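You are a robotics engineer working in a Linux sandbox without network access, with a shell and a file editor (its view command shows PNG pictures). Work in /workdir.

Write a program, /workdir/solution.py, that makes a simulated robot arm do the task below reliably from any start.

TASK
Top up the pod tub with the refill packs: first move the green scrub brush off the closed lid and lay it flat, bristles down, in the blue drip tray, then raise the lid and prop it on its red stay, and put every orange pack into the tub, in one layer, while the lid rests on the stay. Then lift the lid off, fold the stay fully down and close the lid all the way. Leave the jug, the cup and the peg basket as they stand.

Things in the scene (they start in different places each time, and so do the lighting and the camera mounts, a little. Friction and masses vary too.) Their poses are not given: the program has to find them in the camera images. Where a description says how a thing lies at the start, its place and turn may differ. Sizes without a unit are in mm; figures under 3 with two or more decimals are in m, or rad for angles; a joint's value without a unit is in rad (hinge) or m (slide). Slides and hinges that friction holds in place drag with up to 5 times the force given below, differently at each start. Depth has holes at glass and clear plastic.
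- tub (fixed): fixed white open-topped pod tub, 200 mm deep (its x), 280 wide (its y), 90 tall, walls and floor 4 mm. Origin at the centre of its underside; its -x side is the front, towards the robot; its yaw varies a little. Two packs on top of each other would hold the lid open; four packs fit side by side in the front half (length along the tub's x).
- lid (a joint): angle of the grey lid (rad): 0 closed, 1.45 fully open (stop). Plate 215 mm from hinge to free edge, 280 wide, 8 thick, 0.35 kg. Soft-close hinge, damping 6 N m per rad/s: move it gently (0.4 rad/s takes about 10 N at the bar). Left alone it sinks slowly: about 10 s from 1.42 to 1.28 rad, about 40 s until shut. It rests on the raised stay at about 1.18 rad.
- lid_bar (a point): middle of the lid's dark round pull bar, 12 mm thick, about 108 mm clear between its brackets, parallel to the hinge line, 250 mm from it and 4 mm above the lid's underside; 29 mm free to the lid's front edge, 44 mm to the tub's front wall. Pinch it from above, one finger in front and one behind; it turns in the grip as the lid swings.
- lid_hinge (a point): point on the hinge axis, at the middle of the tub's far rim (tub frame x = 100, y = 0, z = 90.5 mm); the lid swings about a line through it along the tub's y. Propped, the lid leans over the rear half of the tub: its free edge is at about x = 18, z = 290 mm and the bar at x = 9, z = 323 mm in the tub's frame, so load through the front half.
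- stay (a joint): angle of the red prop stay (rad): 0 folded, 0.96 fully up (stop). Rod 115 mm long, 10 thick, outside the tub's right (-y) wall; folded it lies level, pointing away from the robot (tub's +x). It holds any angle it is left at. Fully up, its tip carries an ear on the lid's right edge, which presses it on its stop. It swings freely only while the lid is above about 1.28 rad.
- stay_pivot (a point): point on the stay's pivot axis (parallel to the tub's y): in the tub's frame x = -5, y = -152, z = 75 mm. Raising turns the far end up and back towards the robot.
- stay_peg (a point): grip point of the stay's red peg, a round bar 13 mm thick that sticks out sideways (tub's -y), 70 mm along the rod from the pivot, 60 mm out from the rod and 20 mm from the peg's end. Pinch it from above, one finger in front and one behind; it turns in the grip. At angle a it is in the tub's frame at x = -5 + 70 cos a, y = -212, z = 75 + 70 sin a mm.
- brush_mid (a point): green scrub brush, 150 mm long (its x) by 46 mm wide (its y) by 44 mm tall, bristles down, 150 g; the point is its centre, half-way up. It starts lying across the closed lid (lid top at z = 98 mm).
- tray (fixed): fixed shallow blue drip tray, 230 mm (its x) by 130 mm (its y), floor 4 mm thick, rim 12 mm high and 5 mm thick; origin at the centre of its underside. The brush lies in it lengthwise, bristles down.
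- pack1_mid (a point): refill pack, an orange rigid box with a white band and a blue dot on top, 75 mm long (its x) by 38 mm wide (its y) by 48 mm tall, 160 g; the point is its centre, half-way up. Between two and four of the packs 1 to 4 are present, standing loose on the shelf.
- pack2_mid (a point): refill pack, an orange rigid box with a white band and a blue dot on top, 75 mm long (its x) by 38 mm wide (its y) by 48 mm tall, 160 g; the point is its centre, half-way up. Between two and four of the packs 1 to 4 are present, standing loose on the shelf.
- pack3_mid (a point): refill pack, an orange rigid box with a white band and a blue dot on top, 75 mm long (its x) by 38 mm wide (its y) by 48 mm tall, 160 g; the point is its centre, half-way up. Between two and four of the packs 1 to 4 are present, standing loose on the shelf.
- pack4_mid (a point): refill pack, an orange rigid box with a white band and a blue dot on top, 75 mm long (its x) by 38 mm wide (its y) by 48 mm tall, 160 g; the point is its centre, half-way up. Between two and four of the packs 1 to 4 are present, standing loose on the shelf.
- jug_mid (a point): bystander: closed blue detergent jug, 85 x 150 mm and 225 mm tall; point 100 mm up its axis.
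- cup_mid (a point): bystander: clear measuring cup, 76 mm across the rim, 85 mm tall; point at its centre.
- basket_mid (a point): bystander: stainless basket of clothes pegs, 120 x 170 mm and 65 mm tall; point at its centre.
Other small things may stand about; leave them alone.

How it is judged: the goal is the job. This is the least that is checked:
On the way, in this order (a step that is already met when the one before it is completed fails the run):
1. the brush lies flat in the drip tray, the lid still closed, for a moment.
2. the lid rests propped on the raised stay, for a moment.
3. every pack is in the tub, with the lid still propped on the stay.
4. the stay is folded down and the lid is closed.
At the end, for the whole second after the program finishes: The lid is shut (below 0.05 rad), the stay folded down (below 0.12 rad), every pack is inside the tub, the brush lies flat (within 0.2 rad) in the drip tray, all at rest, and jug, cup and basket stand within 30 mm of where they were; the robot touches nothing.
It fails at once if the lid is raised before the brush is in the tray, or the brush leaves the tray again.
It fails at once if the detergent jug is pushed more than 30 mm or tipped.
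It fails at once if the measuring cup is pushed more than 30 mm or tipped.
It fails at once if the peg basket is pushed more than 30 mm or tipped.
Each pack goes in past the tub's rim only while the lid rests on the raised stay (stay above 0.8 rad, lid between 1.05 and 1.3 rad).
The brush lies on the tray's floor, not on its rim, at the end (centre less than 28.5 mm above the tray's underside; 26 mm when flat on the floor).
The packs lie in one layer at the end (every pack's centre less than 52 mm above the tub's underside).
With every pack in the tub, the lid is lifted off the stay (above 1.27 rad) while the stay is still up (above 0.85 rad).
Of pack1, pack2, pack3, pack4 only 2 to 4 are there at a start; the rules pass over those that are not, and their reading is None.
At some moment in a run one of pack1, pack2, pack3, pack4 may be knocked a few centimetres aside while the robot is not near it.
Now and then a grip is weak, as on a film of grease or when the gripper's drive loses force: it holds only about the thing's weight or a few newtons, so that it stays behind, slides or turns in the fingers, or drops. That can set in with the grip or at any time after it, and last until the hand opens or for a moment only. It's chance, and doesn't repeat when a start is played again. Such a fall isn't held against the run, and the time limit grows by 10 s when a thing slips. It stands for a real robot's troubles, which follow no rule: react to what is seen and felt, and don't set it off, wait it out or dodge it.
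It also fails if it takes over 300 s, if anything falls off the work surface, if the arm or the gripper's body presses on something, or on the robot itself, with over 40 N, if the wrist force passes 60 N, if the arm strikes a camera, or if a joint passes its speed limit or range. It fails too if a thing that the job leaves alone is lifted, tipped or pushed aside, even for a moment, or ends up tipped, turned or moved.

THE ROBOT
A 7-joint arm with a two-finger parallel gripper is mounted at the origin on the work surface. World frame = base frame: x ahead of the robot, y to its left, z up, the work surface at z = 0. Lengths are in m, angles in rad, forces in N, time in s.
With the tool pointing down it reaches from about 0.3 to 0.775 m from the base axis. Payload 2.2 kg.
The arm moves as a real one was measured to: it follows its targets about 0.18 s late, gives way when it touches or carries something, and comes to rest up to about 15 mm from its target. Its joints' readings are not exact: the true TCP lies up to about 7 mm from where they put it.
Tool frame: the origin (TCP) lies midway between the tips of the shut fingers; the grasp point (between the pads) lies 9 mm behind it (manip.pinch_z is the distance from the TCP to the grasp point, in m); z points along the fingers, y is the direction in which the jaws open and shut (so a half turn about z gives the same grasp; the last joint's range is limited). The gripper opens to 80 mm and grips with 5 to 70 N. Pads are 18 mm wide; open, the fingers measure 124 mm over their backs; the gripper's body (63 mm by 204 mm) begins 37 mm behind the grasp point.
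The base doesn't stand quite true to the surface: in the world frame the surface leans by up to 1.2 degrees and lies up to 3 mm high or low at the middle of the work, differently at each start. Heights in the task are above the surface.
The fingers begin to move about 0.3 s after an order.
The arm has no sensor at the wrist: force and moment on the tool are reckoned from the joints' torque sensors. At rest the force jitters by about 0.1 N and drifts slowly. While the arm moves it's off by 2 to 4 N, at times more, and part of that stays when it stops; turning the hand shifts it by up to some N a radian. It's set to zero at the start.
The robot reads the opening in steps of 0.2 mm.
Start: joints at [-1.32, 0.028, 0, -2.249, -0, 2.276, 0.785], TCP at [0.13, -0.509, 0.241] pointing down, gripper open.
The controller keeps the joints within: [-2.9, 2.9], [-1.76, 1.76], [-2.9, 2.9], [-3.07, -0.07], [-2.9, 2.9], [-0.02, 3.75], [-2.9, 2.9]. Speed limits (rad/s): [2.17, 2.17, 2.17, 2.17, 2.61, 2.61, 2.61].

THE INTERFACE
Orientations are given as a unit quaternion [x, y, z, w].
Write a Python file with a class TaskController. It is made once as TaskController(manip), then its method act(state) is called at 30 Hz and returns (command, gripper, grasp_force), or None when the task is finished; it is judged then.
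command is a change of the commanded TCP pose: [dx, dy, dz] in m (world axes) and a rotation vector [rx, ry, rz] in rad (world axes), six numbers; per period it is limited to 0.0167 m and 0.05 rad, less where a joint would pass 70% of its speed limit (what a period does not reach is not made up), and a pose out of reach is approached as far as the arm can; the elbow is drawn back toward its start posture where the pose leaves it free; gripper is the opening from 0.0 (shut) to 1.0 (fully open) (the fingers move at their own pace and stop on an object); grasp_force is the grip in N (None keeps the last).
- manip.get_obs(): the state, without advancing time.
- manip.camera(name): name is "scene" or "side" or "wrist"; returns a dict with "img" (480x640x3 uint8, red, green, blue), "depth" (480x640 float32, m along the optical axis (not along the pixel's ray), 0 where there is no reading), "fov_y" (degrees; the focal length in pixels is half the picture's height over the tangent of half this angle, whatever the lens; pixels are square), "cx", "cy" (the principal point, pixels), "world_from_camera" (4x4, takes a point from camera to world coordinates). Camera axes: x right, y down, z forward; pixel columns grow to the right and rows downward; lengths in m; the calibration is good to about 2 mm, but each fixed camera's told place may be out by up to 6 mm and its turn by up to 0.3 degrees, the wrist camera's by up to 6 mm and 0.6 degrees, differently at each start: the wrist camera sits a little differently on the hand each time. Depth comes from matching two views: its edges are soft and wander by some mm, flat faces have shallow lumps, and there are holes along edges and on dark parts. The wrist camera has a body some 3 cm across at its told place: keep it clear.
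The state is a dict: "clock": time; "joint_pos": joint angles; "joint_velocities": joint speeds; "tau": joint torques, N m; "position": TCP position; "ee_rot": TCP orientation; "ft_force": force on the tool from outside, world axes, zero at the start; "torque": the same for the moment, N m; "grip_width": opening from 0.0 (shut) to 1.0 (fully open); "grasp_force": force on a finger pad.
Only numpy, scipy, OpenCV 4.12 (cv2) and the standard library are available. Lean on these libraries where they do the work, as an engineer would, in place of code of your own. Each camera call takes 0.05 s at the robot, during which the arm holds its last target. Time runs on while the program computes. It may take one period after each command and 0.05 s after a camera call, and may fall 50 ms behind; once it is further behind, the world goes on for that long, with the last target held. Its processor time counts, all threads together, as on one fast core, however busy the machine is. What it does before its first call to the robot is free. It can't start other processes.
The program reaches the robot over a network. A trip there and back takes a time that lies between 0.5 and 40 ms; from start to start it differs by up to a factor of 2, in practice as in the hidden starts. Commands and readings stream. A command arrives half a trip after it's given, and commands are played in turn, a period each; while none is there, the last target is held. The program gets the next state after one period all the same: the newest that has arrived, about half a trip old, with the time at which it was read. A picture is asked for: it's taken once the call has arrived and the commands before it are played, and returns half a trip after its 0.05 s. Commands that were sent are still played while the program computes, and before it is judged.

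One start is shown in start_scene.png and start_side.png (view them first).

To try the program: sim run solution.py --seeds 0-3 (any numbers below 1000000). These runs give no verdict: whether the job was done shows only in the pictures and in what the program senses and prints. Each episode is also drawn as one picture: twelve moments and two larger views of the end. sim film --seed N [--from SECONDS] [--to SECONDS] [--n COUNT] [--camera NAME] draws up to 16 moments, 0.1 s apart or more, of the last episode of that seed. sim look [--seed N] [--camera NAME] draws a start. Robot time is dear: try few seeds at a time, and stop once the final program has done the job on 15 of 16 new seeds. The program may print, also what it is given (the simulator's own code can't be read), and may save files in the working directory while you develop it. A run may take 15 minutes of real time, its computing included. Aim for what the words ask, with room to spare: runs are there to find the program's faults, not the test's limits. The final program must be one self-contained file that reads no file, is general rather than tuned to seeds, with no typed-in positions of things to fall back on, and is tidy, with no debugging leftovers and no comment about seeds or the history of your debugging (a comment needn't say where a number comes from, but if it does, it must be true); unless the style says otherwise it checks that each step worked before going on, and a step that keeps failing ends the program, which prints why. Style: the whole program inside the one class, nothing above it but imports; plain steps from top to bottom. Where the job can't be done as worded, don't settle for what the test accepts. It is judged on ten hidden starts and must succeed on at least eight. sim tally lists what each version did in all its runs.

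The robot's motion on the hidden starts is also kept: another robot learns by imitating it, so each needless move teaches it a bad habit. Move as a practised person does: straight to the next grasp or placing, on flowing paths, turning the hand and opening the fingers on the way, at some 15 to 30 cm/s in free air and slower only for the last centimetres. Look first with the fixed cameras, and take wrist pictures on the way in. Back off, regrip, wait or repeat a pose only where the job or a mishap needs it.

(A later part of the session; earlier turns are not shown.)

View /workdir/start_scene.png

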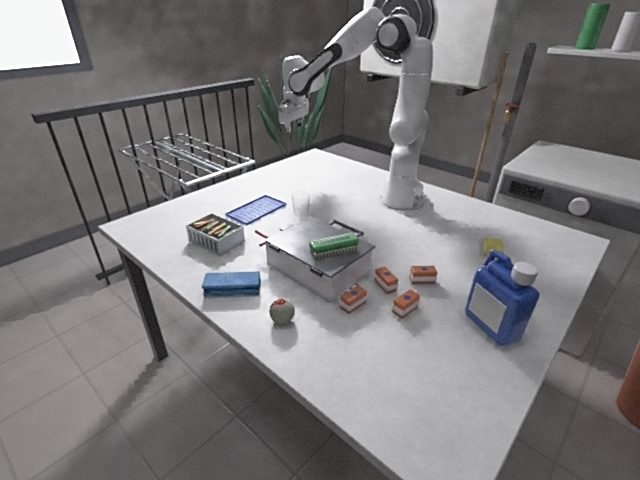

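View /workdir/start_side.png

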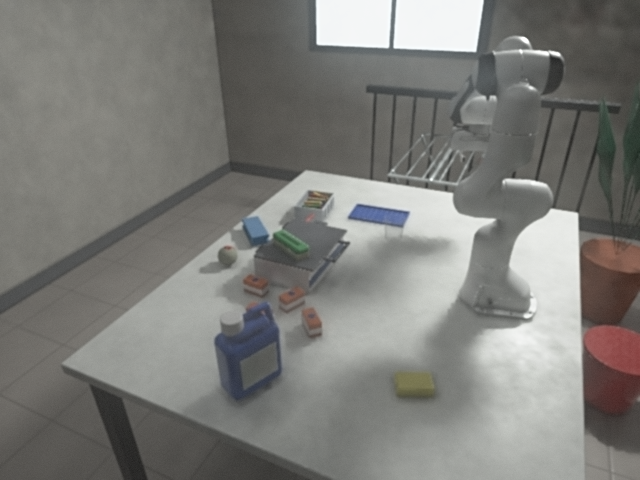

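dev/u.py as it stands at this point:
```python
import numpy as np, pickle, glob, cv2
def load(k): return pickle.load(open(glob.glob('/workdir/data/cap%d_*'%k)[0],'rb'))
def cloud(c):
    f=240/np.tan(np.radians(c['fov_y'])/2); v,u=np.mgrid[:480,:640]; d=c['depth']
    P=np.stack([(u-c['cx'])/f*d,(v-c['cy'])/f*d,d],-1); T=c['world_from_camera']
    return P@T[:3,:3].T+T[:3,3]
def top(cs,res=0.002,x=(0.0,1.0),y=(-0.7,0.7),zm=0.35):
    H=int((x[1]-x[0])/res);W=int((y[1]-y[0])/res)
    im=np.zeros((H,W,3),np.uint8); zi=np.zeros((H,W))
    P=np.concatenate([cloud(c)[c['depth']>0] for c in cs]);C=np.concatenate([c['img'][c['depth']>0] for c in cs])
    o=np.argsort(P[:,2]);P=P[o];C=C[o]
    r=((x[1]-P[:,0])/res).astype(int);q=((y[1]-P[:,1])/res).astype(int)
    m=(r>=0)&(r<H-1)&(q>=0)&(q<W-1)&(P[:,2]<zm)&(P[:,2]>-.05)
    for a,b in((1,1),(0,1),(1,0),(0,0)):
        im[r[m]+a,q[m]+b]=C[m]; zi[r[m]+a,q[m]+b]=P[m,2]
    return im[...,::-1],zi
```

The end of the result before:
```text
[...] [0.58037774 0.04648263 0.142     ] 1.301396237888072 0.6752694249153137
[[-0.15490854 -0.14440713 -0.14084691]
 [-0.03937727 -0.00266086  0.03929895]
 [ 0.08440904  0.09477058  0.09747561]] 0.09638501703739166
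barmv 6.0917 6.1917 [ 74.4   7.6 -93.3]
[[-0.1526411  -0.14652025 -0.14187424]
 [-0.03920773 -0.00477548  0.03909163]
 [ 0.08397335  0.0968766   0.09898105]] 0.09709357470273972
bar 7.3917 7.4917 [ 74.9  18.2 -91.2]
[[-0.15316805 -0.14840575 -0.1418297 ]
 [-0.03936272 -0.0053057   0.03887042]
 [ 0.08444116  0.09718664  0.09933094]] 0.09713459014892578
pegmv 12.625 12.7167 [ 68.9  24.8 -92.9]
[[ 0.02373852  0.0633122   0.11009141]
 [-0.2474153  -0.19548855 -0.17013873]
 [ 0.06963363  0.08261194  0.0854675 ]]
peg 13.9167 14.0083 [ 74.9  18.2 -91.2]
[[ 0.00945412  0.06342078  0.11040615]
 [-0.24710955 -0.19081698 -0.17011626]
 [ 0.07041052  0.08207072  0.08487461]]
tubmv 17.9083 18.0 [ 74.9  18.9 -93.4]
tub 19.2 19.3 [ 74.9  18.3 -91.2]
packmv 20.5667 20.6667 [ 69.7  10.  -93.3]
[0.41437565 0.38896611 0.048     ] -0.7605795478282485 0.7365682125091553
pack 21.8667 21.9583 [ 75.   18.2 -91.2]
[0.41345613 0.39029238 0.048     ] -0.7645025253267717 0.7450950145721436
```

```bash
cd /workdir; cat > solution.py <<'E'
import itertools

import cv2
import numpy as np
from scipy.optimize import least_squares
from scipy.spatial.transform import Rotation


class TaskController:
    """Tops up the pod tub. The job is a generator, run(), that act() advances by one period at a time.

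    Places are in the world frame levelled to the work surface. A frame is a 4x4 matrix; a box's frame lies
    in the middle of its top. A pose of the hand is [x, y, z, yaw, pitch, roll] of a frame at the TCP whose
    z runs up the fingers, whose x points to the wrist camera's side and whose y is the jaws' direction.
    """

    PERIOD = 1 / 30
    TRIES = 4
    FAST, BRISK, SLOW, TURN_RATE = 0.28, 0.17, 0.07, 1.35
    ARM_DELAY, ARM_LAG = 0.143, 0.11
    SMOOTHING = np.hanning(13)[1:-1] / np.hanning(13).sum()
    LID_OPEN, LID_PROPPED, STAY_UP = 1.41, 1.18, 0.96
    BRUSH = np.array([0.15, 0.046, 0.044])
    PACK_UPRIGHT = np.array([0.075, 0.038, 0.048])
    PACK_ON_SIDE = np.array([0.075, 0.048, 0.038])
    PACK_ON_END = np.array([0.048, 0.038, 0.075])
    LANES = {2: (-0.034, 0.034), 3: (-0.07, 0.0, 0.07), 4: (-0.096, -0.034, 0.096, 0.034)}
    LEAN = 0.1  # the hand holds a pack leaning by this much, which keeps the wrist off the propped lid
    # Outlines seen from above, as rectangles (x, y, length, width). The lid's has its bar and brackets.
    LID_OUTLINE = ((-0.0075, 0, 0.215, 0.28), (-0.15, 0, 0.012, 0.13),
                   (-0.13, 0.059, 0.04, 0.011), (-0.13, -0.059, 0.04, 0.011))
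    TRAY_OUTLINE = ((0, 0, 0.23, 0.13),)
    # Lowest hue, highest hue, least saturation.
    COLOURS = {"orange": (3, 16, 55), "green": (48, 82, 55), "blue": (106, 126, 50), "red": (170, 5, 70)}

    def __init__(self, manip):
        cv2.setNumThreads(1)
        self.manip = manip
        self.job = None
        self.opening, self.squeeze = 0.08, 40.0
        self.held, self.held_width = None, 0.0
        self.lid, self.stay = 0.0, 0.0
        self.loose, self.stowed = [], []

    def act(self, state):
        try:
            if self.job is None:
                self.survey(state)
                self.job = self.run()
            self.sense(state)
            next(self.job)
        except StopIteration:
            return None
        except RuntimeError as why:
            print(f"Stopped at {state['clock']:.1f} s: {why}.")
            return None
        return self.command(), self.opening / 0.08, self.squeeze

    # ------------------------------------------------------------------ the job

    def run(self):
        yield from self.move_brush()
        yield from self.set_stay(self.STAY_UP)
        yield from self.load_packs()
        yield from self.set_stay(0.0)
        yield from self.set_lid(0.0)
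        yield from self.settle(0.01)
        self.check_end()

    def survey(self, state):
        """Find the work surface and everything on it, and calibrate the cameras, before anything moves."""
        shots = {name: self.manip.camera(name) for name in ("scene", "side")}
        planes = {name: self.find_surface(shot) for name, shot in shots.items()}
        self.level = self.levelling(np.mean(list(planes.values()), axis=0))
        self.levels = {name: self.levelling(plane) for name, plane in planes.items()}
        views = {name: self.unpack(shot, self.levels[name] @ shot["world_from_camera"], 1)
                 for name, shot in shots.items()}
        self.tub_seen = self.find_tub(views)
        self.tub = self.frame(*np.mean(list(self.tub_seen.values()), axis=0))
        self.views = [self.fixed_view(name, shot) for name, shot in shots.items()]
        self.tray_offset = self.find_tray(self.views)
        self.loose = self.find_packs(self.views)
        self.pack_count = len(self.loose)
        if not self.loose:
            raise RuntimeError("no packs are in sight")
        self.bystanders = self.find_bystanders(self.views)
        self.mount_error = self.calibrate_wrist(state)
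        self.start_servo(state)

    def move_brush(self):
        for _ in range(self.TRIES):
            brush = self.find_brush(self.views)
            yaw = min(self.yaws_for(brush), key=lambda y: abs(y - self.goal[3]) + abs(y - self.heading(self.tray())))
            self.opening = 0.072
            grasp = yield from self.choose(self.brush_grasps(brush, yaw), 0.008)
            view = yield from self.approach(grasp)
            self.refine_tub(view)
            brush = self.find_brush([view], brush)
            if not self.bristles_down(view, brush):
                raise RuntimeError("the brush has rolled over and can't be turned back from above")
            grasp = yield from self.choose(self.brush_grasps(brush, yaw), 0.008)
            if (yield from self.take(grasp, (0.038, 0.054), 40, (brush, self.BRUSH))):
                over_tray = self.over_tray(brush)
                place = yield from self.choose(self.tray_places(), 0.015)
                if over_tray:
                    carried = yield from self.follow([self.raised(grasp, 0.014), self.raised(place, 0.02)], self.SLOW)
                else:
                    carried = ((yield from self.back_off(0.035))
                               and (yield from self.travel(self.raised(place, 0.075))))
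                if carried and (yield from self.set_down(place, 0.024)):
                    yield from self.back_off(0.11, upright=True)
                    if self.brush_lies_in_tray([self.wrist_view()]):
                        return
            yield from self.recover("the brush isn't in the tray")
        raise RuntimeError("the brush couldn't be laid in the tray")

    def set_lid(self, goal):
        """Swing the lid to an angle by its bar and let go of it there."""
        for _ in range(self.TRIES):
            self.opening = 0.025 if self.lid < 0.6 else 0.044
            view = yield from self.approach(self.pinch(self.bar_at(self.lid), 0.0), 0.06 if self.lid < 0.6 else 0.03)
            if self.lid == 0.0:
                self.refine_tub(view)
            else:
                self.lid = self.bar_angle(view)
            if (yield from self.take(self.pinch(self.bar_at(self.lid), 0.0), (0.009, 0.016), 45)):
                aim = goal if goal > 0 else -0.008
                if (yield from self.swing(self.bar_at, self.lid, aim, 0.115)):
                    yield from self.release(0.012 if goal == 0 else 0.02)
                    self.lid = self.lid_angle()
                    if abs(self.lid - goal) < 0.05:
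                        self.lid = goal
                        yield from self.back_off(0.035 if goal > 0 else 0.08)
                        return
            yield from self.recover("the lid didn't follow")
            self.lid = self.lid_angle()
            if self.lid < 0.04:
                self.lid = 0.0
                if goal == 0:
                    return
        raise RuntimeError("the lid couldn't be moved")

    def set_stay(self, goal):
        """Raise the lid clear of the stay, and swing the stay by its peg before the lid has sunk again."""
        for _ in range(self.TRIES):
            if self.lid < 1.335:
                yield from self.set_lid(self.LID_OPEN)
            self.opening = 0.04
            view = yield from self.approach(self.pinch(self.peg_at(self.stay), 0.2))
            peg, self.stay = self.find_peg(view)
            if (yield from self.take(self.pinch(peg, 0.2), (0.010, 0.017), 30)):
                aim = goal + (0.04 if goal > 0 else -0.04)
                if (yield from self.swing(self.peg_at, self.stay, aim, 0.08)):
                    yield from self.release(0.024)
                    yield from self.back_off(0.09)
                    self.stay = self.find_peg(self.wrist_view())[1]
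                    self.lid = self.lid_angle()
                    if abs(self.stay - goal) < 0.08:
                        self.stay = goal
                        return
            yield from self.recover("the stay didn't follow")
            self.stay = self.find_peg(self.wrist_view())[1]
            self.lid = self.lid_angle()
        raise RuntimeError("the stay couldn't be moved")

    def load_packs(self):
        self.lid = self.LID_PROPPED
        for _ in range(self.pack_count + 2 * self.TRIES):
            yield from self.count_packs()
            if not self.loose:
                return
            if not (yield from self.load_pack()):
                yield from self.recover("a pack didn't get into the tub")
        raise RuntimeError("the packs couldn't all be put into the tub")

    def count_packs(self):
        """List the packs that are still to load; look into the tub if one is unaccounted for."""
        self.loose = [pack for pack in self.find_packs(self.views) if not self.in_tub(pack)]
        if len(self.loose) + len(self.stowed) < self.pack_count:
            yield from self.travel(np.r_[self.apply(self.tub, (-0.075, 0, 0.23)), self.heading(self.tub) + np.pi, 0, 0])
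            yield from self.settle(0.01)
            self.look()
            view = self.wrist_view()
            self.stowed = [pack for pack in self.find_packs([view]) if self.in_tub(pack)]
            self.loose = [pack for pack in self.find_packs(self.views + [view]) if not self.in_tub(pack)]
            if not self.loose and len(self.stowed) < self.pack_count:
                raise RuntimeError("a pack is out of sight")
        self.pack_count = max(self.pack_count, min(len(self.loose) + len(self.stowed), 4))

    def load_pack(self):
        self.opening = 0.06
        options = sorted(((cost + np.linalg.norm(pack[0][:2, 3] - self.tub[:2, 3]), pose, pack)
                          for pack in self.loose for cost, pose, _ in self.pack_grasps(pack)), key=lambda o: o[0])
        grasp = yield from self.choose(options, 0.012)
        pack = next(option[2] for option in options if option[1] is grasp)
        self.opening = pack[1][1] + 0.022
        view = yield from self.approach(grasp)
        seen = self.find_packs([view], near=pack[0][:3, 3])
        if not seen:
            return False
        self.loose = [other for other in self.loose if other is not pack]
        pack = seen[0]
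        self.opening = pack[1][1] + 0.022
        grasp = yield from self.choose(self.pack_grasps(pack, grasp), 0.006)
        if not (yield from self.take(grasp, (0.033, 0.053), 45, pack)):
            return False
        yield from self.wait_for_lid()
        place = yield from self.choose(self.tub_places(), 0.003)
        rise = 0.125 + self.tub[2, 3] - self.held_corners(place)[:, 2].min()
        if not ((yield from self.back_off(0.06))
                and (yield from self.travel(self.lifted_out(place, rise)))
                and (yield from self.set_down(place, 0.008))):
            return False
        yield from self.follow([self.lifted_out(place, 0.105)], self.BRISK)
        self.stowed += [pack for pack in self.find_packs([self.wrist_view()], near=place[:3]) if self.in_tub(pack)]
        return True

    def wait_for_lid(self):
        """Go on once the lid is on the stay, or so near that it will be by the time the pack gets to the tub."""
        last = np.inf
        for _ in range(20):
            if self.stowed:
                angle = self.lid_angle()
            else:
                angle = self.lid_angle(self.fixed_view("scene", self.manip.camera("scene")))
            if angle < 1.08:
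                raise RuntimeError("the lid has come off the stay")
            if angle < 1.225 or last - 0.003 < angle < 1.26:
                return
            last = angle
            yield from self.pause(0.7)
        raise RuntimeError("the lid doesn't come down on the stay")

    def check_end(self):
        self.look()
        if self.lid_angle() > 0.05:
            raise RuntimeError("the lid isn't shut")
        if not self.over_tray(self.find_brush(self.views)):
            raise RuntimeError("the brush isn't in the tray")
        if self.find_packs(self.views):
            raise RuntimeError("a pack is left outside the tub")
        print(f"Done at {self.clock:.1f} s: brush in the tray, {len(self.stowed)} packs in the tub, "
              "stay folded, lid shut.")

    # ------------------------------------------------------------------ handling

    def approach(self, grasp, lead=0.06):
        """Come in along the fingers' line towards a grasp and take a wrist picture on the way."""
        yield from self.travel(self.backed(grasp, 0.04 + lead))
        yield from self.follow([self.backed(grasp, 0.04)], self.BRISK)
        return self.wrist_view()

    def take(self, grasp, widths, squeeze, box=None):
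        """Go the last centimetres and close the fingers; true if they stop on something of the right width."""
        hover = self.backed(grasp, 0.035)
        far_off = np.linalg.norm(hover[:3] - self.goal[:3]) > 0.025 or np.abs(hover[3:] - self.goal[3:]).max() > 0.2
        if far_off:
            yield from self.travel(hover)
            yield from self.settle(0.008)
        if not (yield from self.descend([hover, grasp])):
            return False
        self.trimming = np.zeros((6, 6))
        self.opening, self.squeeze = 0.0, squeeze
        steady, last = 0, self.width
        for _ in range(50):
            yield
            steady = steady + 1 if abs(self.width - last) < 0.0003 and (self.pad_force > 2 or self.width < 0.002) else 0
            last = self.width
            if steady == 3:
                break
        if not widths[0] < self.width < widths[1]:
            return False
        self.held_width = self.width
        if box:
            # The jaws centre the box and tip it square to themselves.
            in_hand = np.linalg.inv(self.hand_frame(self.pose * (1, 1, 1, 1, 1, 0))) @ box[0]
            in_hand[:3, :3] = Rotation.from_euler("y", -self.pose[4]).as_matrix()
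            in_hand[1, 3] = 0
            self.held = (in_hand, box[1])
            self.trimming = np.eye(6)
        return True

    def set_down(self, place, spread):
        """Lower what is held until it stands, and let go; false if it was lost before."""
        above = self.goal - place
        near = place + above * min(1, 0.025 / np.linalg.norm(above[:3]))
        if not (yield from self.follow([near], self.BRISK)):
            return False
        yield from self.descend([place])
        if self.slipped():
            return False
        yield from self.release(spread)
        return True

    def descend(self, path):
        """Move slowly to the path's end; stop where the hand meets something. True if it got there."""
        before = self.force[2]

        def touched():
            return self.force[2] - before > 9

        if (yield from self.follow(path, self.SLOW, touched)):
            yield from self.settle(0.0025, touched)
        if touched():
            self.halt()
        return np.linalg.norm(self.pose[:3] - path[-1][:3]) < 0.006

    def swing(self, point_at, start, end, speed):
        """Lead a pinched bar along its arc. The arm is left to give way across the arc."""
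        offset = self.goal[:3] - point_at(start)
        arc = [np.r_[point_at(angle) + offset, self.goal[3:]] for angle in np.linspace(start, end, 25)]
        tangent = np.r_[arc[-1][:3] - arc[-2][:3], 0, 0, 0]
        tangent /= np.linalg.norm(tangent)
        before = self.force.copy()

        def jammed():
            return np.linalg.norm(self.force - before) > 32

        def arrived():
            return (arc[-1] - self.pose) @ tangent < 0.0025 or (before - self.force) @ tangent[:3] > 18

        if not (yield from self.follow(arc, speed, jammed)):
            self.halt()
            return False
        self.trimming = np.outer(tangent, tangent)
        yield from self.pause(0.2)
        yield from self.settle(0.0, arrived)
        return not self.slipped()

    def release(self, spread):
        """Open the fingers by so much, and look with the fixed cameras while they start to move."""
        width = self.width
        self.trimming = np.zeros((6, 6))
        self.opening = min(width + spread, 0.08)
        self.held, self.held_width = None, 0.0
        yield
        self.look()
        for _ in range(25):
            if self.width > min(width + 0.002, self.opening - 0.001):
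                break
            yield
        self.trimming = np.eye(6)

    def back_off(self, distance, upright=False):
        pose = self.raised(self.goal, distance) if upright else self.backed(self.goal, distance)
        return (yield from self.follow([pose], self.BRISK))

    def recover(self, why):
        """After a mishap: let go, get clear and look afresh."""
        print(f"{self.clock:.1f} s: {why}; looking again.")
        if self.opening == 0:
            yield from self.release(0.014 if self.width > 0.008 else 0.02)
        self.trimming = np.eye(6)
        yield from self.back_off(max(0.04, 0.15 - self.goal[2]), upright=True)
        yield from self.settle(0.01)
        self.look()

    def slipped(self):
        return self.held_width > 0 and not self.held_width - 0.005 < self.width < self.held_width + 0.008

    # ------------------------------------------------------------------ choosing grasps and places

    def choose(self, options, margin):
        """Of (cost, pose, box to take) options, the cheapest pose with room round it, or else the roomiest."""
        options = sorted(options, key=lambda option: option[0])
        best, most, obstacles = None, -np.inf, {}
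        for count, (_, pose, box) in enumerate(options, 1):
            if id(box) not in obstacles:
                obstacles[id(box)] = self.obstacles(pose[None], box)
            above = self.lifted_out(pose, 0.04) if self.held else self.backed(pose, 0.05)
            room = self.clearance(np.array([pose, above]), obstacles[id(box)]).min()
            if room >= margin:
                return pose
            if room > most + 0.001:
                best, most = pose, room
            if count % 50 == 0:
                yield
        if most < -0.006:
            raise RuntimeError("there is no room for the hand")
        return best

    def yaws_for(self, box):
        """The yaws with the jaws across a box that the last joint can reach."""
        azimuth = np.arctan2(box[1, 3], box[0, 3])
        yaws = self.heading(box) + np.pi * np.arange(-2, 3)
        return [yaw for yaw in yaws if -1.85 < yaw - azimuth < 3.45]

    def brush_grasps(self, brush, preferred):
        box = (brush, self.BRUSH)
        return [(0.1 * abs(yaw - preferred) + abs(pitch) + abs(roll),
                 np.r_[brush[:3, 3] - (0, 0, 0.02), yaw, pitch, roll], box)
                for yaw in self.yaws_for(brush) for pitch in (0, -0.25, 0.25) for roll in (0, -0.2, 0.2, -0.4, 0.4)]

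    def pack_grasps(self, pack, earlier=None):
        """Grasps by the top of a pack. Tilted ones get the hand's body past the tub, the lid or the jug."""
        top, size = pack
        options = []
        for yaw, pitch, roll, shift in itertools.product(
                self.yaws_for(top), (0, -0.15, 0.15, -0.3, 0.3), (0, -0.14, 0.14, -0.27, 0.27, -0.4, 0.4),
                (0, -0.012, 0.012) if size[0] > 0.06 else (0,)):
            depth = 0.014 + 0.012 * abs(roll)
            tip = top[:3, 3] + (shift * np.cos(yaw), shift * np.sin(yaw), -depth)
            pose = np.r_[tip, yaw, self.LEAN + pitch, roll]
            cost = 2 * abs(pitch) + 1.5 * abs(roll) + 12 * abs(shift)
            if earlier is None:
                cost += 0.12 * abs(yaw - self.heading(self.tub) - np.pi) + 0.06 * abs(yaw - self.goal[3])
            else:
                cost += 3 * np.abs(pose[3:] - earlier[3:]).sum()
            options.append((cost, pose, pack))
        return options

    def standing(self, point, yaw, pitch, roll):
        """The hand's pose that stands what it holds on a point."""
        pose = np.array([0, 0, 0, yaw, pitch, roll], float)
        corners = self.held_corners(pose)
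        pose[:3] = point - np.r_[corners[4:, :2].mean(0), corners[:, 2].min()]
        return pose

    def held_corners(self, pose):
        in_hand, size = self.held
        corners = [(x, y, z) for z in (0, -1) for x in (-0.5, 0.5) for y in (-0.5, 0.5)] * size
        return self.apply(self.hand_frame(pose) @ in_hand, corners)

    def tray_places(self):
        tray = self.tray()
        return [(0.1 * abs(yaw - self.goal[3]) + 0.1 * abs(yaw - self.heading(self.tub) + np.pi / 2)
                 + 2 * abs(roll) + 12 * np.hypot(x, y),
                 self.standing(self.apply(tray, (x, y, 0.0035)), yaw, self.goal[4], roll), None)
                for yaw in self.yaws_for(tray) for roll in (0, -0.14, 0.14, -0.27, 0.27)
                for x in (0, -0.016, 0.016) for y in (0, -0.016, 0.016)]

    def tub_places(self):
        """Places in the tub, the next lane of the front half first.

        The hand's body is almost as wide as the tub, so towards the side walls it is rolled to stay above
        the rim. The places further back serve when a dropped pack blocks the lanes.
        """
        lanes = self.LANES[int(np.clip(self.pack_count, 2, 4))]
        taken = [self.within(self.tub, top[:3, 3])[1] for top, _ in self.stowed]
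        lane = next((y for y in lanes if all(abs(y - other) > 0.03 for other in taken)), 0.0)
        yaw, options = self.heading(self.tub) + np.pi, []
        for (x, pitch), y, roll, gap in itertools.product(
                ((-0.046, self.LEAN), (-0.004, 0.3), (0.04, 0.42)), [lane, *np.linspace(-0.096, 0.096, 13)],
                (0, 0.1, 0.21), (0, 0.006, 0.02)):
            cost = roll + 60 * gap + 30 * abs(y - lane) ** 1.1 + 30 * (x + 0.046) + (y != lane)
            point = self.apply(self.tub, (x, y, 0.0035 + gap))
            options.append((cost, self.standing(point, yaw, pitch, -roll * np.sign(y)), None))
        return options

    def pinch(self, point, lean):
        """The pose that pinches a bar lying along the tub's y, with the wrist camera to the tub's right."""
        return self.backed(np.r_[point, self.heading(self.tub) - np.pi / 2, 0, lean], -self.manip.pinch_z)

    def bar_at(self, angle):
        return self.apply(self.lid_frame(angle), (-0.25, 0, 0.004))

    def peg_at(self, angle):
        return self.apply(self.tub, (-0.005 + 0.07 * np.cos(angle), -0.212, 0.075 + 0.07 * np.sin(angle)))

    def lid_frame(self, angle):
        hinge = self.frame(0.1, 0, 0.0905)
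        hinge[:3, :3] = Rotation.from_euler("y", angle).as_matrix()
        return self.tub @ hinge

    def tray(self):
        return self.frame(*self.tub[:3, 3]) @ self.tray_offset

    def over_tray(self, brush):
        x, y, z = self.within(self.tray(), brush[:3, 3])
        return abs(x) < 0.08 and abs(y) < 0.055 and z < 0.065

    def in_tub(self, pack):
        x, y, z = self.within(self.tub, pack[0][:3, 3])
        return abs(x) < 0.09 and abs(y) < 0.13 and z - pack[1][2] / 2 < 0.048

    # ------------------------------------------------------------------ keeping clear

    @staticmethod
    def lattice(xs, ys, zs):
        return np.stack(np.meshgrid(xs, ys, zs), axis=-1).reshape(-1, 3)

    def obstacles(self, poses, but=None):
        """Balls (x, y, z, radius) on all that stands near some poses, but for one box."""
        xs, ys, heights = np.linspace(-0.098, 0.098, 21), np.linspace(-0.138, 0.138, 29), (0.03, 0.06, 0.088)
        walls = np.vstack([self.lattice(xs, (-0.138, 0.138), heights), self.lattice((-0.098, 0.098), ys, heights)])
        lid = np.vstack([self.lattice(np.linspace(-0.211, -0.004, 13), np.linspace(-0.136, 0.136, 15), 0.004),
                         self.lattice((-0.25, -0.23), np.linspace(-0.06, 0.06, 9), 0.004),
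                         self.lattice(np.linspace(-0.13, -0.08, 5), -0.157, 0.004)])
        rod = np.array([np.cos(self.stay), 0, np.sin(self.stay)])
        stay = np.vstack([np.outer(np.linspace(0, 0.115, 10), rod),
                          0.07 * rod + self.lattice(0, np.linspace(-0.075, 0, 7), 0)]) + (-0.005, -0.152, 0.075)
        parts = [(self.apply(self.tub, walls), 0.002), (self.apply(self.lid_frame(self.lid), lid), 0.005),
                 (self.apply(self.tub, stay), 0.006), (self.bystanders + self.tub[:3, 3], 0.01)]
        for box in self.loose + self.stowed:
            if box is not but:
                top = self.lattice(np.linspace(-0.5, 0.5, 6), (-0.5, 0, 0.5), (0, -0.5)) * box[1]
                parts.append((self.apply(box[0], top), 0.0))
        balls = np.vstack([np.c_[points, np.full(len(points), radius)] for points, radius in parts])
        near = ((balls[:, :2] > poses[:, :2].min(0) - 0.24) & (balls[:, :2] < poses[:, :2].max(0) + 0.24)).all(1)
        return balls[near & (balls[:, 2] > poses[:, 2].min() - 0.07)].astype(np.float32)

    def clearance(self, poses, balls):
        """For each pose, the least distance from the balls to the hand, the wrist and what is held."""
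        if len(balls) == 0:
            return np.ones(len(poses))
        turns = Rotation.from_euler("ZYX", poses[:, 3:]).as_matrix().astype(np.float32)
        points = balls[:, :3] - poses[:, None, :3].astype(np.float32)
        x, y, z = np.ascontiguousarray((points @ turns).transpose(2, 0, 1))

        def box(*sides):
            gaps = [np.abs(along - middle) - half for along, middle, half in sides]
            outside = np.sqrt(sum(np.maximum(gap, 0) ** 2 for gap in gaps))
            return outside + np.minimum(np.maximum(np.maximum(gaps[0], gaps[1]), gaps[2]), 0)

        jaw = np.abs(y) - float(self.held_width or self.opening) / 2
        gaps = [box((x, 0, 0.0315), (y, 0, 0.102), (z, 0.092, 0.046)),
                box((x, 0, 0.01), (jaw, 0.007, 0.007), (z, 0.007, 0.007)),
                box((x, 0, 0.01), (jaw, 0.0095, 0.0095), (z, 0.018, 0.004)),
                box((x, 0, 0.01), (jaw, 0.0125, 0.0125), (z, 0.034, 0.012)),
                np.sqrt((x - 0.075) ** 2 + (y + 0.018) ** 2 + (z - 0.091) ** 2) - 0.024,
                np.sqrt(x ** 2 + y ** 2 + (z - np.clip(z, 0.16, 0.26)) ** 2) - 0.048]
        # The wrist's housing lies towards the base, and the forearm bulges to its left.
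        left = np.cross(turns[:, :, 2], poses[:, :3] * (1, 1, 0))
        left /= np.linalg.norm(left, axis=1, keepdims=True)
        wrist = 0.219 * turns[:, :, 2] + 0.088 * np.cross(turns[:, :, 2], left)
        for centre, radius in ((wrist, 0.06), (wrist + 0.08 * left, 0.055)):
            away = points - centre[:, None].astype(np.float32)
            gaps.append(np.sqrt(np.einsum("ijk,ijk->ij", away, away)) - radius)
        if self.held:
            in_hand, size = self.held
            u, v, w = self.within(in_hand, np.stack([x, y, z], axis=-1)).transpose(2, 0, 1)
            gaps.append(box((u, 0, size[0] / 2), (v, 0, size[1] / 2), (w, -size[2] / 2, size[2] / 2)))
        return (np.min(gaps, axis=0) - balls[:, 3]).min(1)

    def travel(self, end):
        """Go through free air on the quickest curve that keeps clear, bowed up or towards the base as needed."""
        start, share = self.goal.copy(), np.linspace(0, 1, 19)[:, None]
        top, routes = max(start[2], end[2]), []
        for along, height, back in itertools.product(
                (0.5, 0, 1), ((start[2] + end[2]) / 2, top, top + 0.06, top + 0.14, top + 0.26),
                (0, 0.08, 0.16, 0.26, 0.38)):
            bend = np.r_[start[:2] + along * (end[:2] - start[:2]), height] - back * self.tub[:3, 0]
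            line = (1 - share) ** 2 * start[:3] + 2 * share * (1 - share) * bend + share ** 2 * end[:3]
            gone = np.r_[0, np.cumsum(np.linalg.norm(np.diff(line, axis=0), axis=1) + 1e-9)]
            if np.hypot(line[:, 0], line[:, 1]).min() < min(0.33, np.hypot(*start[:2]), np.hypot(*end[:2])) - 0.001:
                continue
            turning = np.linalg.norm(end[3:] - start[3:]) / self.TURN_RATE
            for first, last in ((0, 1), (0, 0.65), (0.2, 1), (0.15, 0.75))[:4 if turning > 0.3 else 1]:
                turned = np.clip((gone[:, None] / gone[-1] - first) / (last - first), 0, 1)
                moving = gone[-1] / self.FAST
                seconds = moving + max(0, turning - moving * (last - first))
                routes.append((seconds + 0.5 * moving, np.c_[line, start[3:] + turned * (end[3:] - start[3:])]))
        routes.sort(key=lambda route: route[0])
        balls = self.obstacles(np.array([start, end, (start + end) / 2 - (0.15, 0, 0, 0, 0, 0)]))
        ends = self.clearance(np.array([start, end]), balls) - 0.003
        wanted = np.minimum(0.022, np.minimum(ends[0] + 0.08 * share[:, 0], ends[1] + 0.08 * (1 - share[:, 0])))
        best, most, worst = None, -np.inf, 9
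        for count, (_, route) in enumerate(routes, 1):
            # The spot where the last route came closest is tried first.
            if count == 1 or self.clearance(route[worst:worst + 1], balls)[0] - wanted[worst] > most:
                spare = self.clearance(route, balls) - wanted
                worst = int(np.argmin(spare))
                if spare[worst] > most:
                    best, most = route, spare[worst]
            if most >= 0:
                break
            if count % 40 == 0:
                yield
        if most < -0.02:
            raise RuntimeError("there is no free way for the hand")
        return (yield from self.follow(best[1:], self.FAST, ease=True))

    # ------------------------------------------------------------------ moving the arm

    def follow(self, path, speed, stop=None, ease=False):
        """Lead the goal along a path; the arm trails it, so one path flows into the next. False if cut short."""
        path = np.vstack([self.goal, path])
        steps = np.diff(path, axis=0)
        lengths = np.linalg.norm(steps[:, :3], axis=1)
        to_go = lengths.sum() - np.cumsum(lengths) + lengths / 2
        speeds = np.minimum(speed, 0.14 + 2.5 * to_go) if ease else speed
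        seconds = np.maximum(lengths / speeds, np.linalg.norm(steps[:, 3:], axis=1) / self.TURN_RATE)
        times = np.r_[0, np.cumsum(seconds + 1e-6)]
        for now in np.linspace(0, times[-1], max(1, round(times[-1] / self.PERIOD)) + 1)[1:]:
            self.goal = np.array([np.interp(now, times, column) for column in path.T])
            yield
            if self.slipped() or (stop and stop()):
                return False
        return True

    def settle(self, tolerance, stop=None):
        for _ in range(36):
            if np.linalg.norm(self.pose[:3] - self.goal[:3]) < tolerance or self.slipped() or (stop and stop()):
                return
            yield

    def pause(self, seconds):
        for _ in range(round(seconds / self.PERIOD)):
            yield

    def halt(self):
        """Take the goal back to where the hand is."""
        self.goal = self.pose.copy()
        self.recent[:] = self.goal
        self.smooth = self.goal.copy()

    def start_servo(self, state):
        self.target = np.zeros(6)
        self.goal = self.measure(state)
        self.target, self.smooth, self.expected = self.goal.copy(), self.goal.copy(), self.goal.copy()
        self.recent = np.tile(self.goal, (len(self.SMOOTHING), 1))
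        self.clock, self.sent = state["clock"], [(-np.inf, self.goal.copy())]
        self.trim, self.trimming = np.zeros(6), np.eye(6)

    def measure(self, state):
        hand = self.level[:3, :3] @ Rotation.from_quat(state["ee_rot"]).as_matrix() * (1, -1, -1)
        angles = Rotation.from_matrix(hand).as_euler("ZYX")
        angles[0] += 2 * np.pi * round((self.target[3] - angles[0]) / (2 * np.pi))
        return np.r_[self.apply(self.level, state["position"]), angles]

    def sense(self, state):
        """Read the arm, and learn its offset from where a delay and a lag alone would have put it."""
        self.pose = self.measure(state)
        self.force = np.array(state["ft_force"])
        self.width, self.pad_force = 0.08 * state["grip_width"], state["grasp_force"]
        self.sent = self.sent[-15:] + [(state["clock"] - self.PERIOD, self.target)]
        tick = self.PERIOD / 4
        for moment in np.arange(self.clock + tick / 2, state["clock"], tick) - self.ARM_DELAY:
            played = next((pose for time, pose in reversed(self.sent) if time <= moment), self.sent[0][1])
            self.expected = self.expected + (played - self.expected) * (1 - np.exp(-tick / self.ARM_LAG))
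        self.clock = state["clock"]
        self.trim += 0.2 * self.trimming @ (self.pose - self.expected - self.trim)
        if np.linalg.norm(self.force) > 48:
            raise RuntimeError("the hand is pressing on something")

    def command(self):
        """Smooth the goal, make up for the arm's lag and offset, and give the step to that target."""
        self.recent = np.vstack([self.recent[1:], self.goal])
        smooth = self.SMOOTHING @ self.recent
        step = smooth + 0.07 * (smooth - self.smooth) / self.PERIOD - self.trim - self.target
        step /= max(1, np.linalg.norm(step[:3]) / 0.014, np.linalg.norm(step[3:]) / 0.048)
        before = Rotation.from_euler("ZYX", self.target[3:])
        self.smooth, self.target = smooth, self.target + step
        turn = (Rotation.from_euler("ZYX", self.target[3:]) * before.inv()).as_rotvec()
        return np.r_[step[:3] @ self.level[:3, :3], turn @ self.level[:3, :3]]

    # ------------------------------------------------------------------ frames and poses

    @staticmethod
    def frame(x=0.0, y=0.0, z=0.0, yaw=0.0):
        c, s = np.cos(yaw), np.sin(yaw)
        return np.array([[c, -s, 0, x], [s, c, 0, y], [0, 0, 1, z], [0, 0, 0, 1.0]])

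    @staticmethod
    def apply(frame, points):
        return np.asarray(points) @ frame[:3, :3].T + frame[:3, 3]

    @staticmethod
    def within(frame, points):
        return (np.asarray(points) - frame[:3, 3]) @ frame[:3, :3]

    @staticmethod
    def heading(frame):
        return np.arctan2(frame[1, 0], frame[0, 0])

    def hand_frame(self, pose):
        frame = self.frame(*pose[:4])
        frame[:3, :3] = frame[:3, :3] @ cv2.Rodrigues(np.array([0, pose[4], 0]))[0] @ cv2.Rodrigues(np.array([pose[5], 0, 0]))[0]
        return frame

    @staticmethod
    def raised(pose, height):
        return pose + (0, 0, height, 0, 0, 0)

    def backed(self, pose, distance):
        return np.r_[self.apply(self.hand_frame(pose), (0, 0, distance)), pose[3:]]

    def lifted_out(self, pose, height):
        """Above a place: straight up, or slanting with a hand that leans further than usual."""
        slant = height * np.tan(max(pose[4] - self.LEAN, 0))
        return pose + (slant * np.cos(pose[3]), slant * np.sin(pose[3]), height, 0, 0, 0)

    # ------------------------------------------------------------------ cameras

    def look(self):
        self.views = [self.fixed_view(name, self.manip.camera(name)) for name in ("scene", "side")]

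    def fixed_view(self, name, shot):
        """A fixed camera's picture, shifted so that the tub in it stands where the tub is known to be."""
        shift = self.frame(*(self.tub[:3, 3] - self.tub_seen[name][:3]))
        return self.unpack(shot, shift @ self.levels[name] @ shot["world_from_camera"], 1)

    def wrist_view(self):
        shot = self.manip.camera("wrist")
        return self.unpack(shot, self.level @ shot["world_from_camera"] @ self.frame(*self.mount_error), 2)

    @staticmethod
    def unpack(shot, pose, step):
        focal = 240 / np.tan(np.radians(shot["fov_y"]) / 2) / step
        cx, cy = shot["cx"] / step, shot["cy"] / step
        depth = shot["depth"][::step, ::step].astype(np.float32)
        depth[depth <= 0] = np.nan
        across = ((np.arange(depth.shape[1]) - cx) / focal).astype(np.float32)
        down = ((np.arange(depth.shape[0])[:, None] - cy) / focal).astype(np.float32)
        points = cv2.transform(cv2.merge([across * depth, down * depth, depth]), pose[:3])
        hsv = cv2.cvtColor(cv2.blur(shot["img"], (3, 3))[::step, ::step], cv2.COLOR_RGB2HSV)
        return {"points": points, "hsv": hsv, "pose": pose, "lens": (focal, cx, cy)}

    def calibrate_wrist(self, state):
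        """The wrist camera's true offset from its told place, from where it sees the open fingers' tips."""
        shot = self.manip.camera("wrist")
        tool = self.frame(*state["position"])
        tool[:3, :3] = Rotation.from_quat(state["ee_rot"]).as_matrix()
        camera = np.linalg.inv(tool) @ shot["world_from_camera"]
        points = self.unpack(shot, camera, 1)["points"][(shot["depth"] > 0) & (shot["depth"] < 0.15)]
        tips = []
        for side, share in ((1, 70), (-1, 85)):
            finger = points[side * points[:, 1] > 0]
            if len(finger) < 200:
                return np.zeros(3)
            face = finger[finger[:, 0] > np.percentile(finger[:, 0], share) - 0.002]
            end = np.percentile(face[:, 2], 99)
            tip = face[face[:, 2] > end - 0.008]
            tips.append((np.median(tip[:, 0]), side * np.percentile(side * tip[:, 1], 2), end))
        seen = np.array([tips[0][0], (tips[0][1] + tips[1][1]) / 2, tips[0][2]])
        # A finger's side is 8.6 mm off its middle, and depth loses the last 3 mm of its tip.
        return np.clip((0.0086, 0, -0.003) - seen, -0.008, 0.008) @ camera[:3, :3]

    def find_surface(self, shot):
        """The work surface as (a, b, c) of z = a x + b y + c."""
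        points = self.unpack(shot, shot["world_from_camera"], 6)["points"].reshape(-1, 3).astype(float)
        points = points[(np.abs(points[:, 2]) < 0.035) & (np.hypot(points[:, 0] - 0.45, points[:, 1]) < 0.55)]
        rows, keep = np.c_[points[:, :2], np.ones(len(points))], np.ones(len(points), bool)
        for band in (0.012, 0.007, 0.005, 0.004):
            plane = np.linalg.lstsq(rows[keep], points[keep, 2], rcond=None)[0]
            keep = np.abs(rows @ plane - points[:, 2]) < band
        return plane

    def levelling(self, plane):
        frame = self.frame(z=-plane[2])
        frame[:3, :3] = Rotation.from_rotvec([-plane[1], plane[0], 0]).as_matrix()
        return frame

    def coloured(self, view, colour):
        hue, saturation, value = cv2.split(view["hsv"])
        low, high, least = self.COLOURS[colour]
        band = (hue >= low) & (hue <= high) if low < high else (hue >= low) | (hue <= high)
        return band & (saturation > least) & (value > 30)

    def gather(self, views, low, high, colour=None):
        """The points within the arm's range between two heights, of one colour if it is named."""
        found = []
        for view in views:
            points = view["points"][self.coloured(view, colour)] if colour else view["points"].reshape(-1, 3)
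            points = points[(points[:, 2] > low) & (points[:, 2] < high)]
            radius = np.hypot(points[:, 0], points[:, 1])
            found.append(points[(radius > 0.2) & (radius < 0.9) & (points[:, 0] > 0.05)])
        return np.concatenate(found).astype(float)

    @staticmethod
    def blobs(points, least):
        """Groups of at least so many points that hang together as seen from above, the largest first."""
        if len(points) == 0:
            return []
        cells = tuple(((points[:, :2] - points[:, :2].min(0)) / 0.01).astype(int).T)
        image = np.zeros((cells[0].max() + 1, cells[1].max() + 1), np.uint8)
        image[cells] = 1
        labels = cv2.connectedComponents(image)[1][cells]
        sizes = np.bincount(labels)
        return [points[labels == label] for label in np.argsort(-sizes) if sizes[label] >= least]

    def project(self, view, image, frame, half, cell):
        """An image of the view's size, redrawn on a square of a frame's xy plane."""
        focal, cx, cy = view["lens"]
        plane = (np.linalg.inv(view["pose"]) @ frame)[:3, [0, 1, 3]] @ [[cell, 0, -half], [0, cell, -half], [0, 0, 1]]
        side = int(2 * half / cell) + 1
        return cv2.warpPerspective(image.astype(np.float32), [[focal, 0, cx], [0, focal, cy], [0, 0, 1]] @ plane,
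                                   (side, side), flags=cv2.INTER_LINEAR | cv2.WARP_INVERSE_MAP)

    def fit_outline(self, views, guess, outline, reach, turn, cell, band, colour=None):
        """Shift and turn a level outline until surface at its height lies inside it and none around it.

        Returns its frame and a score that is 1 for a whole, clean outline in every view.
        """
        outline, probes = np.array(outline, float), []
        for (x, y, length, width), out in itertools.product(outline, cell * np.array([-4, -1.5, 1.5, 4])):
            a, b, spacing = length / 2 + out, width / 2 + out, max(4 * cell, (length + width) / 24)
            if min(a, b) > 0:
                probes += [self.lattice(np.linspace(-a, a, int(2 * a / spacing) + 2), (-b, b), 0)[:, :2] + (x, y),
                           self.lattice((-a, a), np.linspace(-b, b, int(2 * b / spacing) + 2), 0)[:, :2] + (x, y)]
        probes = np.vstack(probes)
        inside = (np.abs(probes[:, None] - outline[:, :2]) < outline[:, 2:] / 2).all(2).any(1)
        weights = np.where(inside, 0.5 / inside.sum(), -0.5 / (~inside).sum()) / len(views)
        half, chart = np.linalg.norm(probes, axis=1).max() + reach, 0
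        for view in views:
            above = view["points"][..., 2] - np.float32(guess[2, 3])
            there = np.abs(above) < band
            if colour:
                there &= self.coloured(view, colour)
            chart = chart + self.project(view, there.astype(np.int8) - ((above < band) & ~there), guess, half, cell)
        chart = cv2.GaussianBlur(chart, (0, 0), 1.3)
        best, step = np.zeros(3), 3 * cell
        yaw_step = min(0.26, 1.3 * step / (half - reach))
        shifts, yaws = int(reach / step), int(np.ceil(turn / yaw_step))
        for _ in range(4):
            tries = best + self.lattice(*[np.arange(-n, n + 1) for n in (shifts, shifts, yaws)]) * (step, step, yaw_step)
            x, y, yaw = tries.T.astype(np.float32)[:, :, None]
            px, py = probes.T.astype(np.float32)
            u, v = x + np.cos(yaw) * px - np.sin(yaw) * py, y + np.sin(yaw) * px + np.cos(yaw) * py
            scores = cv2.remap(chart, (u + float(half)) / cell, (v + float(half)) / cell, cv2.INTER_LINEAR) @ weights
            scores -= 0.3 * np.hypot(tries[:, 0], tries[:, 1])
            best, score = tries[np.argmax(scores)], scores.max()
            step, yaw_step, shifts, yaws = step / 2.5, yaw_step / 2.5, 2, 2
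        return guess @ self.frame(best[0], best[1], 0, best[2]), score

    # ------------------------------------------------------------------ finding things

    def find_tub(self, views):
        """The tub's (x, y, z, yaw) as each fixed camera sees it: roughly by its lid, then by its walls."""
        tops = self.blobs(self.gather(views.values(), 0.088, 0.108), 500)
        if not tops:
            raise RuntimeError("the tub isn't in sight")
        guess = self.frame(*np.median(tops[0][:, :2], axis=0), 0.098)
        lid, _ = self.fit_outline(list(views.values()), guess, self.LID_OUTLINE[:1], 0.07, 0.5, 0.004, 0.01)

        def off_walls(pose, points):
            return (np.abs(self.within(self.frame(*pose[:2], 0, pose[2]), points)[:, :2]) - (0.1, 0.14)).max(1)

        rough, seen = np.array([*lid[:2, 3], self.heading(lid)]), {}
        for name, view in views.items():
            points = self.gather([view], 0.025, 0.07)
            points = points[np.abs(off_walls(rough, points)) < 0.022]
            x, y, yaw = least_squares(lambda pose: np.r_[off_walls(pose, points), 0.3 * (pose - rough)], rough,
                                      loss="cauchy", f_scale=0.004).x
            seen[name] = np.array([x, y, 0, yaw])
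        return seen

    def refine_tub(self, view):
        """Correct the tub's frame by a wrist picture of the closed lid."""
        points = self.within(self.tub, self.gather([view], 0.085, 0.111))
        points = points[(np.abs(points[:, :2]) < (0.1, 0.125)).all(1)]
        if len(points) > 500:
            top = self.tub @ self.frame(z=np.median(points[:, 2]))
            lid, score = self.fit_outline([view], top, self.LID_OUTLINE, 0.024, 0.04, 0.0015, 0.012)
            if score > 0.15:
                self.tub = lid @ self.frame(z=-0.098)

    def find_tray(self, views):
        """The tray's frame, its place counted from the tub's so that it shares the tub's corrections."""
        fits = [self.fit_outline(views, self.frame(*np.median(blob[:, :2], axis=0), 0.008), self.TRAY_OUTLINE,
                                 0.075, np.pi / 2, 0.004, 0.016, "blue")
                for blob in self.blobs(self.gather(views, -0.01, 0.016, "blue"), 80)[:3]]
        tray, score = max(fits, key=lambda fit: fit[1], default=(None, 0))
        if score < 0.1:
            raise RuntimeError("the tray isn't in sight")
        return self.frame(*(tray[:2, 3] - self.tub[:2, 3]), 0, (self.heading(tray) + np.pi / 2) % np.pi - np.pi / 2)

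    def find_brush(self, views, earlier=None):
        """The frame of the brush's green back. Where an end is out of sight, an earlier frame fills in."""
        blobs = [blob for blob in self.blobs(self.gather(views, 0.015, 0.2, "green"), 60)
                 if np.ptp(blob[:, :2], axis=0).max() > 0.05]
        if not blobs:
            raise RuntimeError("the brush isn't in sight")
        back = blobs[0][blobs[0][:, 2] > np.median(blobs[0][:, 2]) - 0.025]
        cells = np.unique((back[:, :2] / 0.003).round(), axis=0) * 0.003
        dx, dy = cv2.fitLine(cells.astype(np.float32), cv2.DIST_L2, 0, 0.01, 0.01).ravel()[:2]
        brush = self.frame(yaw=np.arctan2(dy, dx))
        local = self.within(brush, back)
        low, high = np.percentile(local[:, :2], (1, 99), axis=0)
        middle = (low + high) / 2
        if earlier is not None and high[0] - low[0] < 0.138:
            middle[0] = np.clip(self.within(brush, earlier[:3, 3])[0], high[0] - 0.073, low[0] + 0.073)
        central = local[np.argsort(np.linalg.norm(local[:, :2] - middle, axis=1))[:len(local) // 6]]
        return brush @ self.frame(*middle, np.median(central[:, 2]))

    def bristles_down(self, view, brush):
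        top = (np.abs(self.within(brush, view["points"])) < (0.06, 0.018, 0.02)).all(2)
        return not top.any() or np.median(view["hsv"][top][:, 0]) > 45

    def brush_lies_in_tray(self, views):
        brush = self.find_brush(views)
        local = self.within(brush, self.gather(views, -0.02, 0.1))
        back = local[(np.abs(local) < (0.06, 0.014, 0.012)).all(1)]
        ground = local[local[:, 2] < -0.03]
        if len(back) < 100 or len(ground) < 100:
            return False
        slopes = np.linalg.lstsq(np.c_[back[:, :2], np.ones(len(back))], back[:, 2], rcond=None)[0][:2]
        height = -np.median(ground[:, 2])
        return self.over_tray(brush) and self.bristles_down(views[0], brush) and height < 0.052 and np.hypot(*slopes) < 0.1

    def find_packs(self, views, near=None):
        """Packs as (frame, size); with a point given, only the one nearest to it."""
        close_up = len(views) != 2
        cell, band, least = (0.0015, 0.008, 150) if len(views) == 1 else (0.003, 0.009, 40)
        orange, packs = self.gather(views, 0.026, 0.16, "orange"), []
        orange = orange[np.hypot(orange[:, 0], orange[:, 1]) < 0.8]
        for _ in range(10):
            blobs = self.blobs(orange, least)
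            if near is not None:
                blobs = sorted((blob for blob in blobs if np.linalg.norm(blob[:, :2] - near[:2], axis=1).min() < 0.07),
                               key=lambda blob: np.linalg.norm(blob[:, :2] - near[:2], axis=1).min())
            if not blobs:
                break
            middle = np.median(blobs[0], axis=0) if near is None else near
            seed = blobs[0][np.argmin(np.linalg.norm(blobs[0][:, :2] - middle[:2], axis=1))]
            around = blobs[0][np.linalg.norm(blobs[0][:, :2] - seed[:2], axis=1) < 0.04]
            height = np.percentile(around[:, 2], 80)
            floor = self.tub[2, 3] + 0.004 * (np.abs(self.within(self.tub, seed)[:2]) < (0.1, 0.14)).all()
            size = (self.PACK_ON_SIDE if height - floor < 0.042 else
                    self.PACK_ON_END if 0.069 < height - floor < 0.08 else self.PACK_UPRIGHT)
            guess = self.frame(*np.median(around[:, :2], axis=0), height)
            top, score = self.fit_outline(views, guess, [(0, 0, *size[:2])], 0.028, np.pi / 2, cell, band)
            local = self.within(top, orange)
            own = (np.abs(local[:, :2]) < size[:2] / 2 + 4 * cell).all(1) & (np.abs(local[:, 2] + 0.015) < 0.03)
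            face = (np.abs(local) < (size[0] / 2 - 0.004, size[1] / 2 - 0.004, band)).all(1)
            if face.sum() > least / 2 and score > 0.15 and self.orange_share(views, top, size) > 0.35:
                packs.append((top @ self.frame(z=np.median(local[face, 2]) if close_up else 0), size))
                if near is not None:
                    break
            orange = orange[~own & (np.linalg.norm(orange - seed, axis=1) > 0.02)]
        return packs

    def orange_share(self, views, top, size):
        """How much of a supposed pack's top is orange, in the view that shows it best."""
        shares = []
        for view in views:
            chart = self.project(view, self.coloured(view, "orange"), top, 0.036, 0.003)
            x, y = (size[:2] / 2 / 0.003).astype(int) - 1
            shares.append(chart[12 - y:13 + y, 12 - x:13 + x].mean())
        return max(shares)

    def find_bystanders(self, views):
        """Points on all the things to leave alone, counted from the tub's place."""
        points = self.gather(views, 0.025, 0.235)
        points = points[~(np.abs(self.within(self.tub, points) - (-0.025, -0.015, 0)) < (0.165, 0.19, 1)).all(1)]
        points = points[np.linalg.norm(points - self.peg_at(0), axis=1) > 0.04]
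        for top, size in self.loose:
            points = points[(np.abs(self.within(top, points)) > (size[0] / 2 + 0.025, size[1] / 2 + 0.025, 0.05)).any(1)]
        cells, counts = np.unique((points / 0.016).round(), axis=0, return_counts=True)
        parts = [cells[counts > 2] * 0.016]
        # Clear plastic gives no depth: it stands where both cameras have a wide hole.
        square, holes = self.frame(0.45, 0, 0.045), 1
        for view in views:
            hole = cv2.morphologyEx(np.isnan(view["points"][..., 2]).astype(np.uint8), cv2.MORPH_OPEN, np.ones((7, 7)))
            holes = holes * self.project(view, hole, square, 0.6, 0.005)
        rows, columns = np.nonzero(holes > 0.5)
        ring = 0.038 * np.exp(1j * np.linspace(0, 2 * np.pi, 16, endpoint=False))
        for blob in self.blobs(self.apply(square, np.c_[columns, rows, np.full(len(rows), 120)] * 0.005 - 0.6), 40):
            parts += [np.c_[ring.real + blob[:, 0].mean(), ring.imag + blob[:, 1].mean(), np.full(16, z)]
                      for z in (0.04, 0.08)]
        return np.vstack(parts) - self.tub[:3, 3]

    def about_hinge(self, points):
        """Points as (distance from the hinge line, place along it, angle up from the closed lid)."""
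        x, y, z = self.within(self.lid_frame(0), points).T
        return np.hypot(x, z), y, np.arctan2(z, -x)

    def lid_angle(self, view=None):
        """The lid's angle, from its top as the scene camera sees it."""
        radius, y, angle = self.about_hinge(self.gather([view or self.views[0]], 0.08, 0.32))
        on_lid = (radius > 0.11) & (radius < 0.2) & (np.abs(y) < 0.12) & (angle > -0.1) & (angle < 1.65)
        angles = angle[on_lid] - 0.008 / radius[on_lid]
        if len(angles) < 100:
            raise RuntimeError("the lid isn't in sight")
        counts, edges = np.histogram(angles, np.arange(-0.2, 1.7, 0.04))
        return np.median(angles[np.abs(angles - edges[np.argmax(counts)] - 0.02) < 0.08])

    def bar_angle(self, view):
        """The lid's angle, from the top of its bar in a wrist picture."""
        radius, y, angle = self.about_hinge(self.gather([view], 0.08, 0.36) - (0, 0, 0.005))
        on_bar = (np.abs(radius - 0.25) < 0.012) & (np.abs(y) < 0.045) & (np.abs(angle - self.lid) < 0.25)
        return np.median(angle[on_bar]) - 0.016 if on_bar.sum() > 50 else self.lid

    def find_peg(self, view):
        """The grip point on the stay's peg and the stay's angle, from a wrist picture."""
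        points = self.within(self.tub, self.gather([view], 0.055, 0.16, "red"))
        points = points[(np.abs(points[:, 1] + 0.205) < 0.025) & (np.abs(points[:, 0] - 0.05) < 0.045)]
        if len(points) < 30:
            raise RuntimeError("the stay's peg isn't in sight")
        top = points[points[:, 2] > np.percentile(points[:, 2], 80) - 0.007]
        x, z = np.percentile(top[:, 0], (3, 97)).mean(), np.percentile(top[:, 2], 70) - 0.0055
        angle = np.clip(np.arctan2(z - 0.075, x + 0.005), 0, self.STAY_UP)
        return self.apply(self.tub, (x, -0.212, z)), angle
E
cd dev; cat > t3.py <<'E'
import sys; sys.path.insert(0,'..')
from u import *
from solution import TaskController as TC
import time
np.set_printoptions(precision=3,suppress=True,linewidth=200)
class M:
    pinch_z=.0088
    def __init__(s,d): s.d=d
    def camera(s,n): return s.d[n]
def mk(k):
    d=load(k); p=TC(M(d)); p.survey(d['st']); return p
if __name__=='__main__':
  ims=[]
  for k in range(36):
    t=time.time(); p=mk(k); t1=time.time(); p.look(); t2=time.time(); p.find_packs(p.views); t3=time.time()
    tub=p.tub; br=p.find_brush(p.views); tray=p.tray()
    print(k,'%.2f %.3f %.3f'%(t1-t,t2-t1,t3-t2),'tub',np.round([*tub[:2,3],p.heading(tub)],3),(p.tub_seen['scene']-p.tub_seen['side']),'tray',np.round(p.within(tub,tray[:3,3])[:2]*1000),'%.2f'%(p.heading(tray)),'br %.3f'%(br[2,3]),'lid %.3f'%p.lid_angle(),len(p.bystanders))
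    print('    ',[(np.round(p.within(tub,a[:3,3])*1000).astype(int).tolist(),round(np.degrees(p.heading(a)-p.heading(tub))),float(s[1]),round(float(p.orange_share(p.views,a,s)),2)) for a,s in p.loose])
    d=p.manip.d
    for n,v in zip(('scene','side'),p.views): d[n]['world_from_camera']=v['pose']
    im,z=top([d['scene'],d['side']],res=.0033,x=(0.15,.85),y=(-.62,.7)); im=np.ascontiguousarray(im)
    px=lambda c:np.c_[(.7-c[:,1])/.0033,(.85-c[:,0])/.0033].round().astype(np.int32)
    for F,s in [(tub,(.2,.28)),(tray,(.23,.13)),(br,(.15,.046))]+p.loose:
        c=p.apply(F,np.array([[1,1,0],[1,-1,0],[-1,-1,0],[-1,1,0]])*[s[0]/2,s[1]/2,0])
        cv2.polylines(im,[px(c)],True,(0,255,255))
    for q in px(p.bystanders+tub[:3,3]): cv2.circle(im,tuple(map(int,q)),1,(0,0,255),-1)
    ims.append(im)
  cv2.imwrite('t.png',np.vstack([np.hstack(ims[i:i+4]) for i in range(0,36,4)]))
E
OMP_NUM_THREADS=1 python3 t3.py
```

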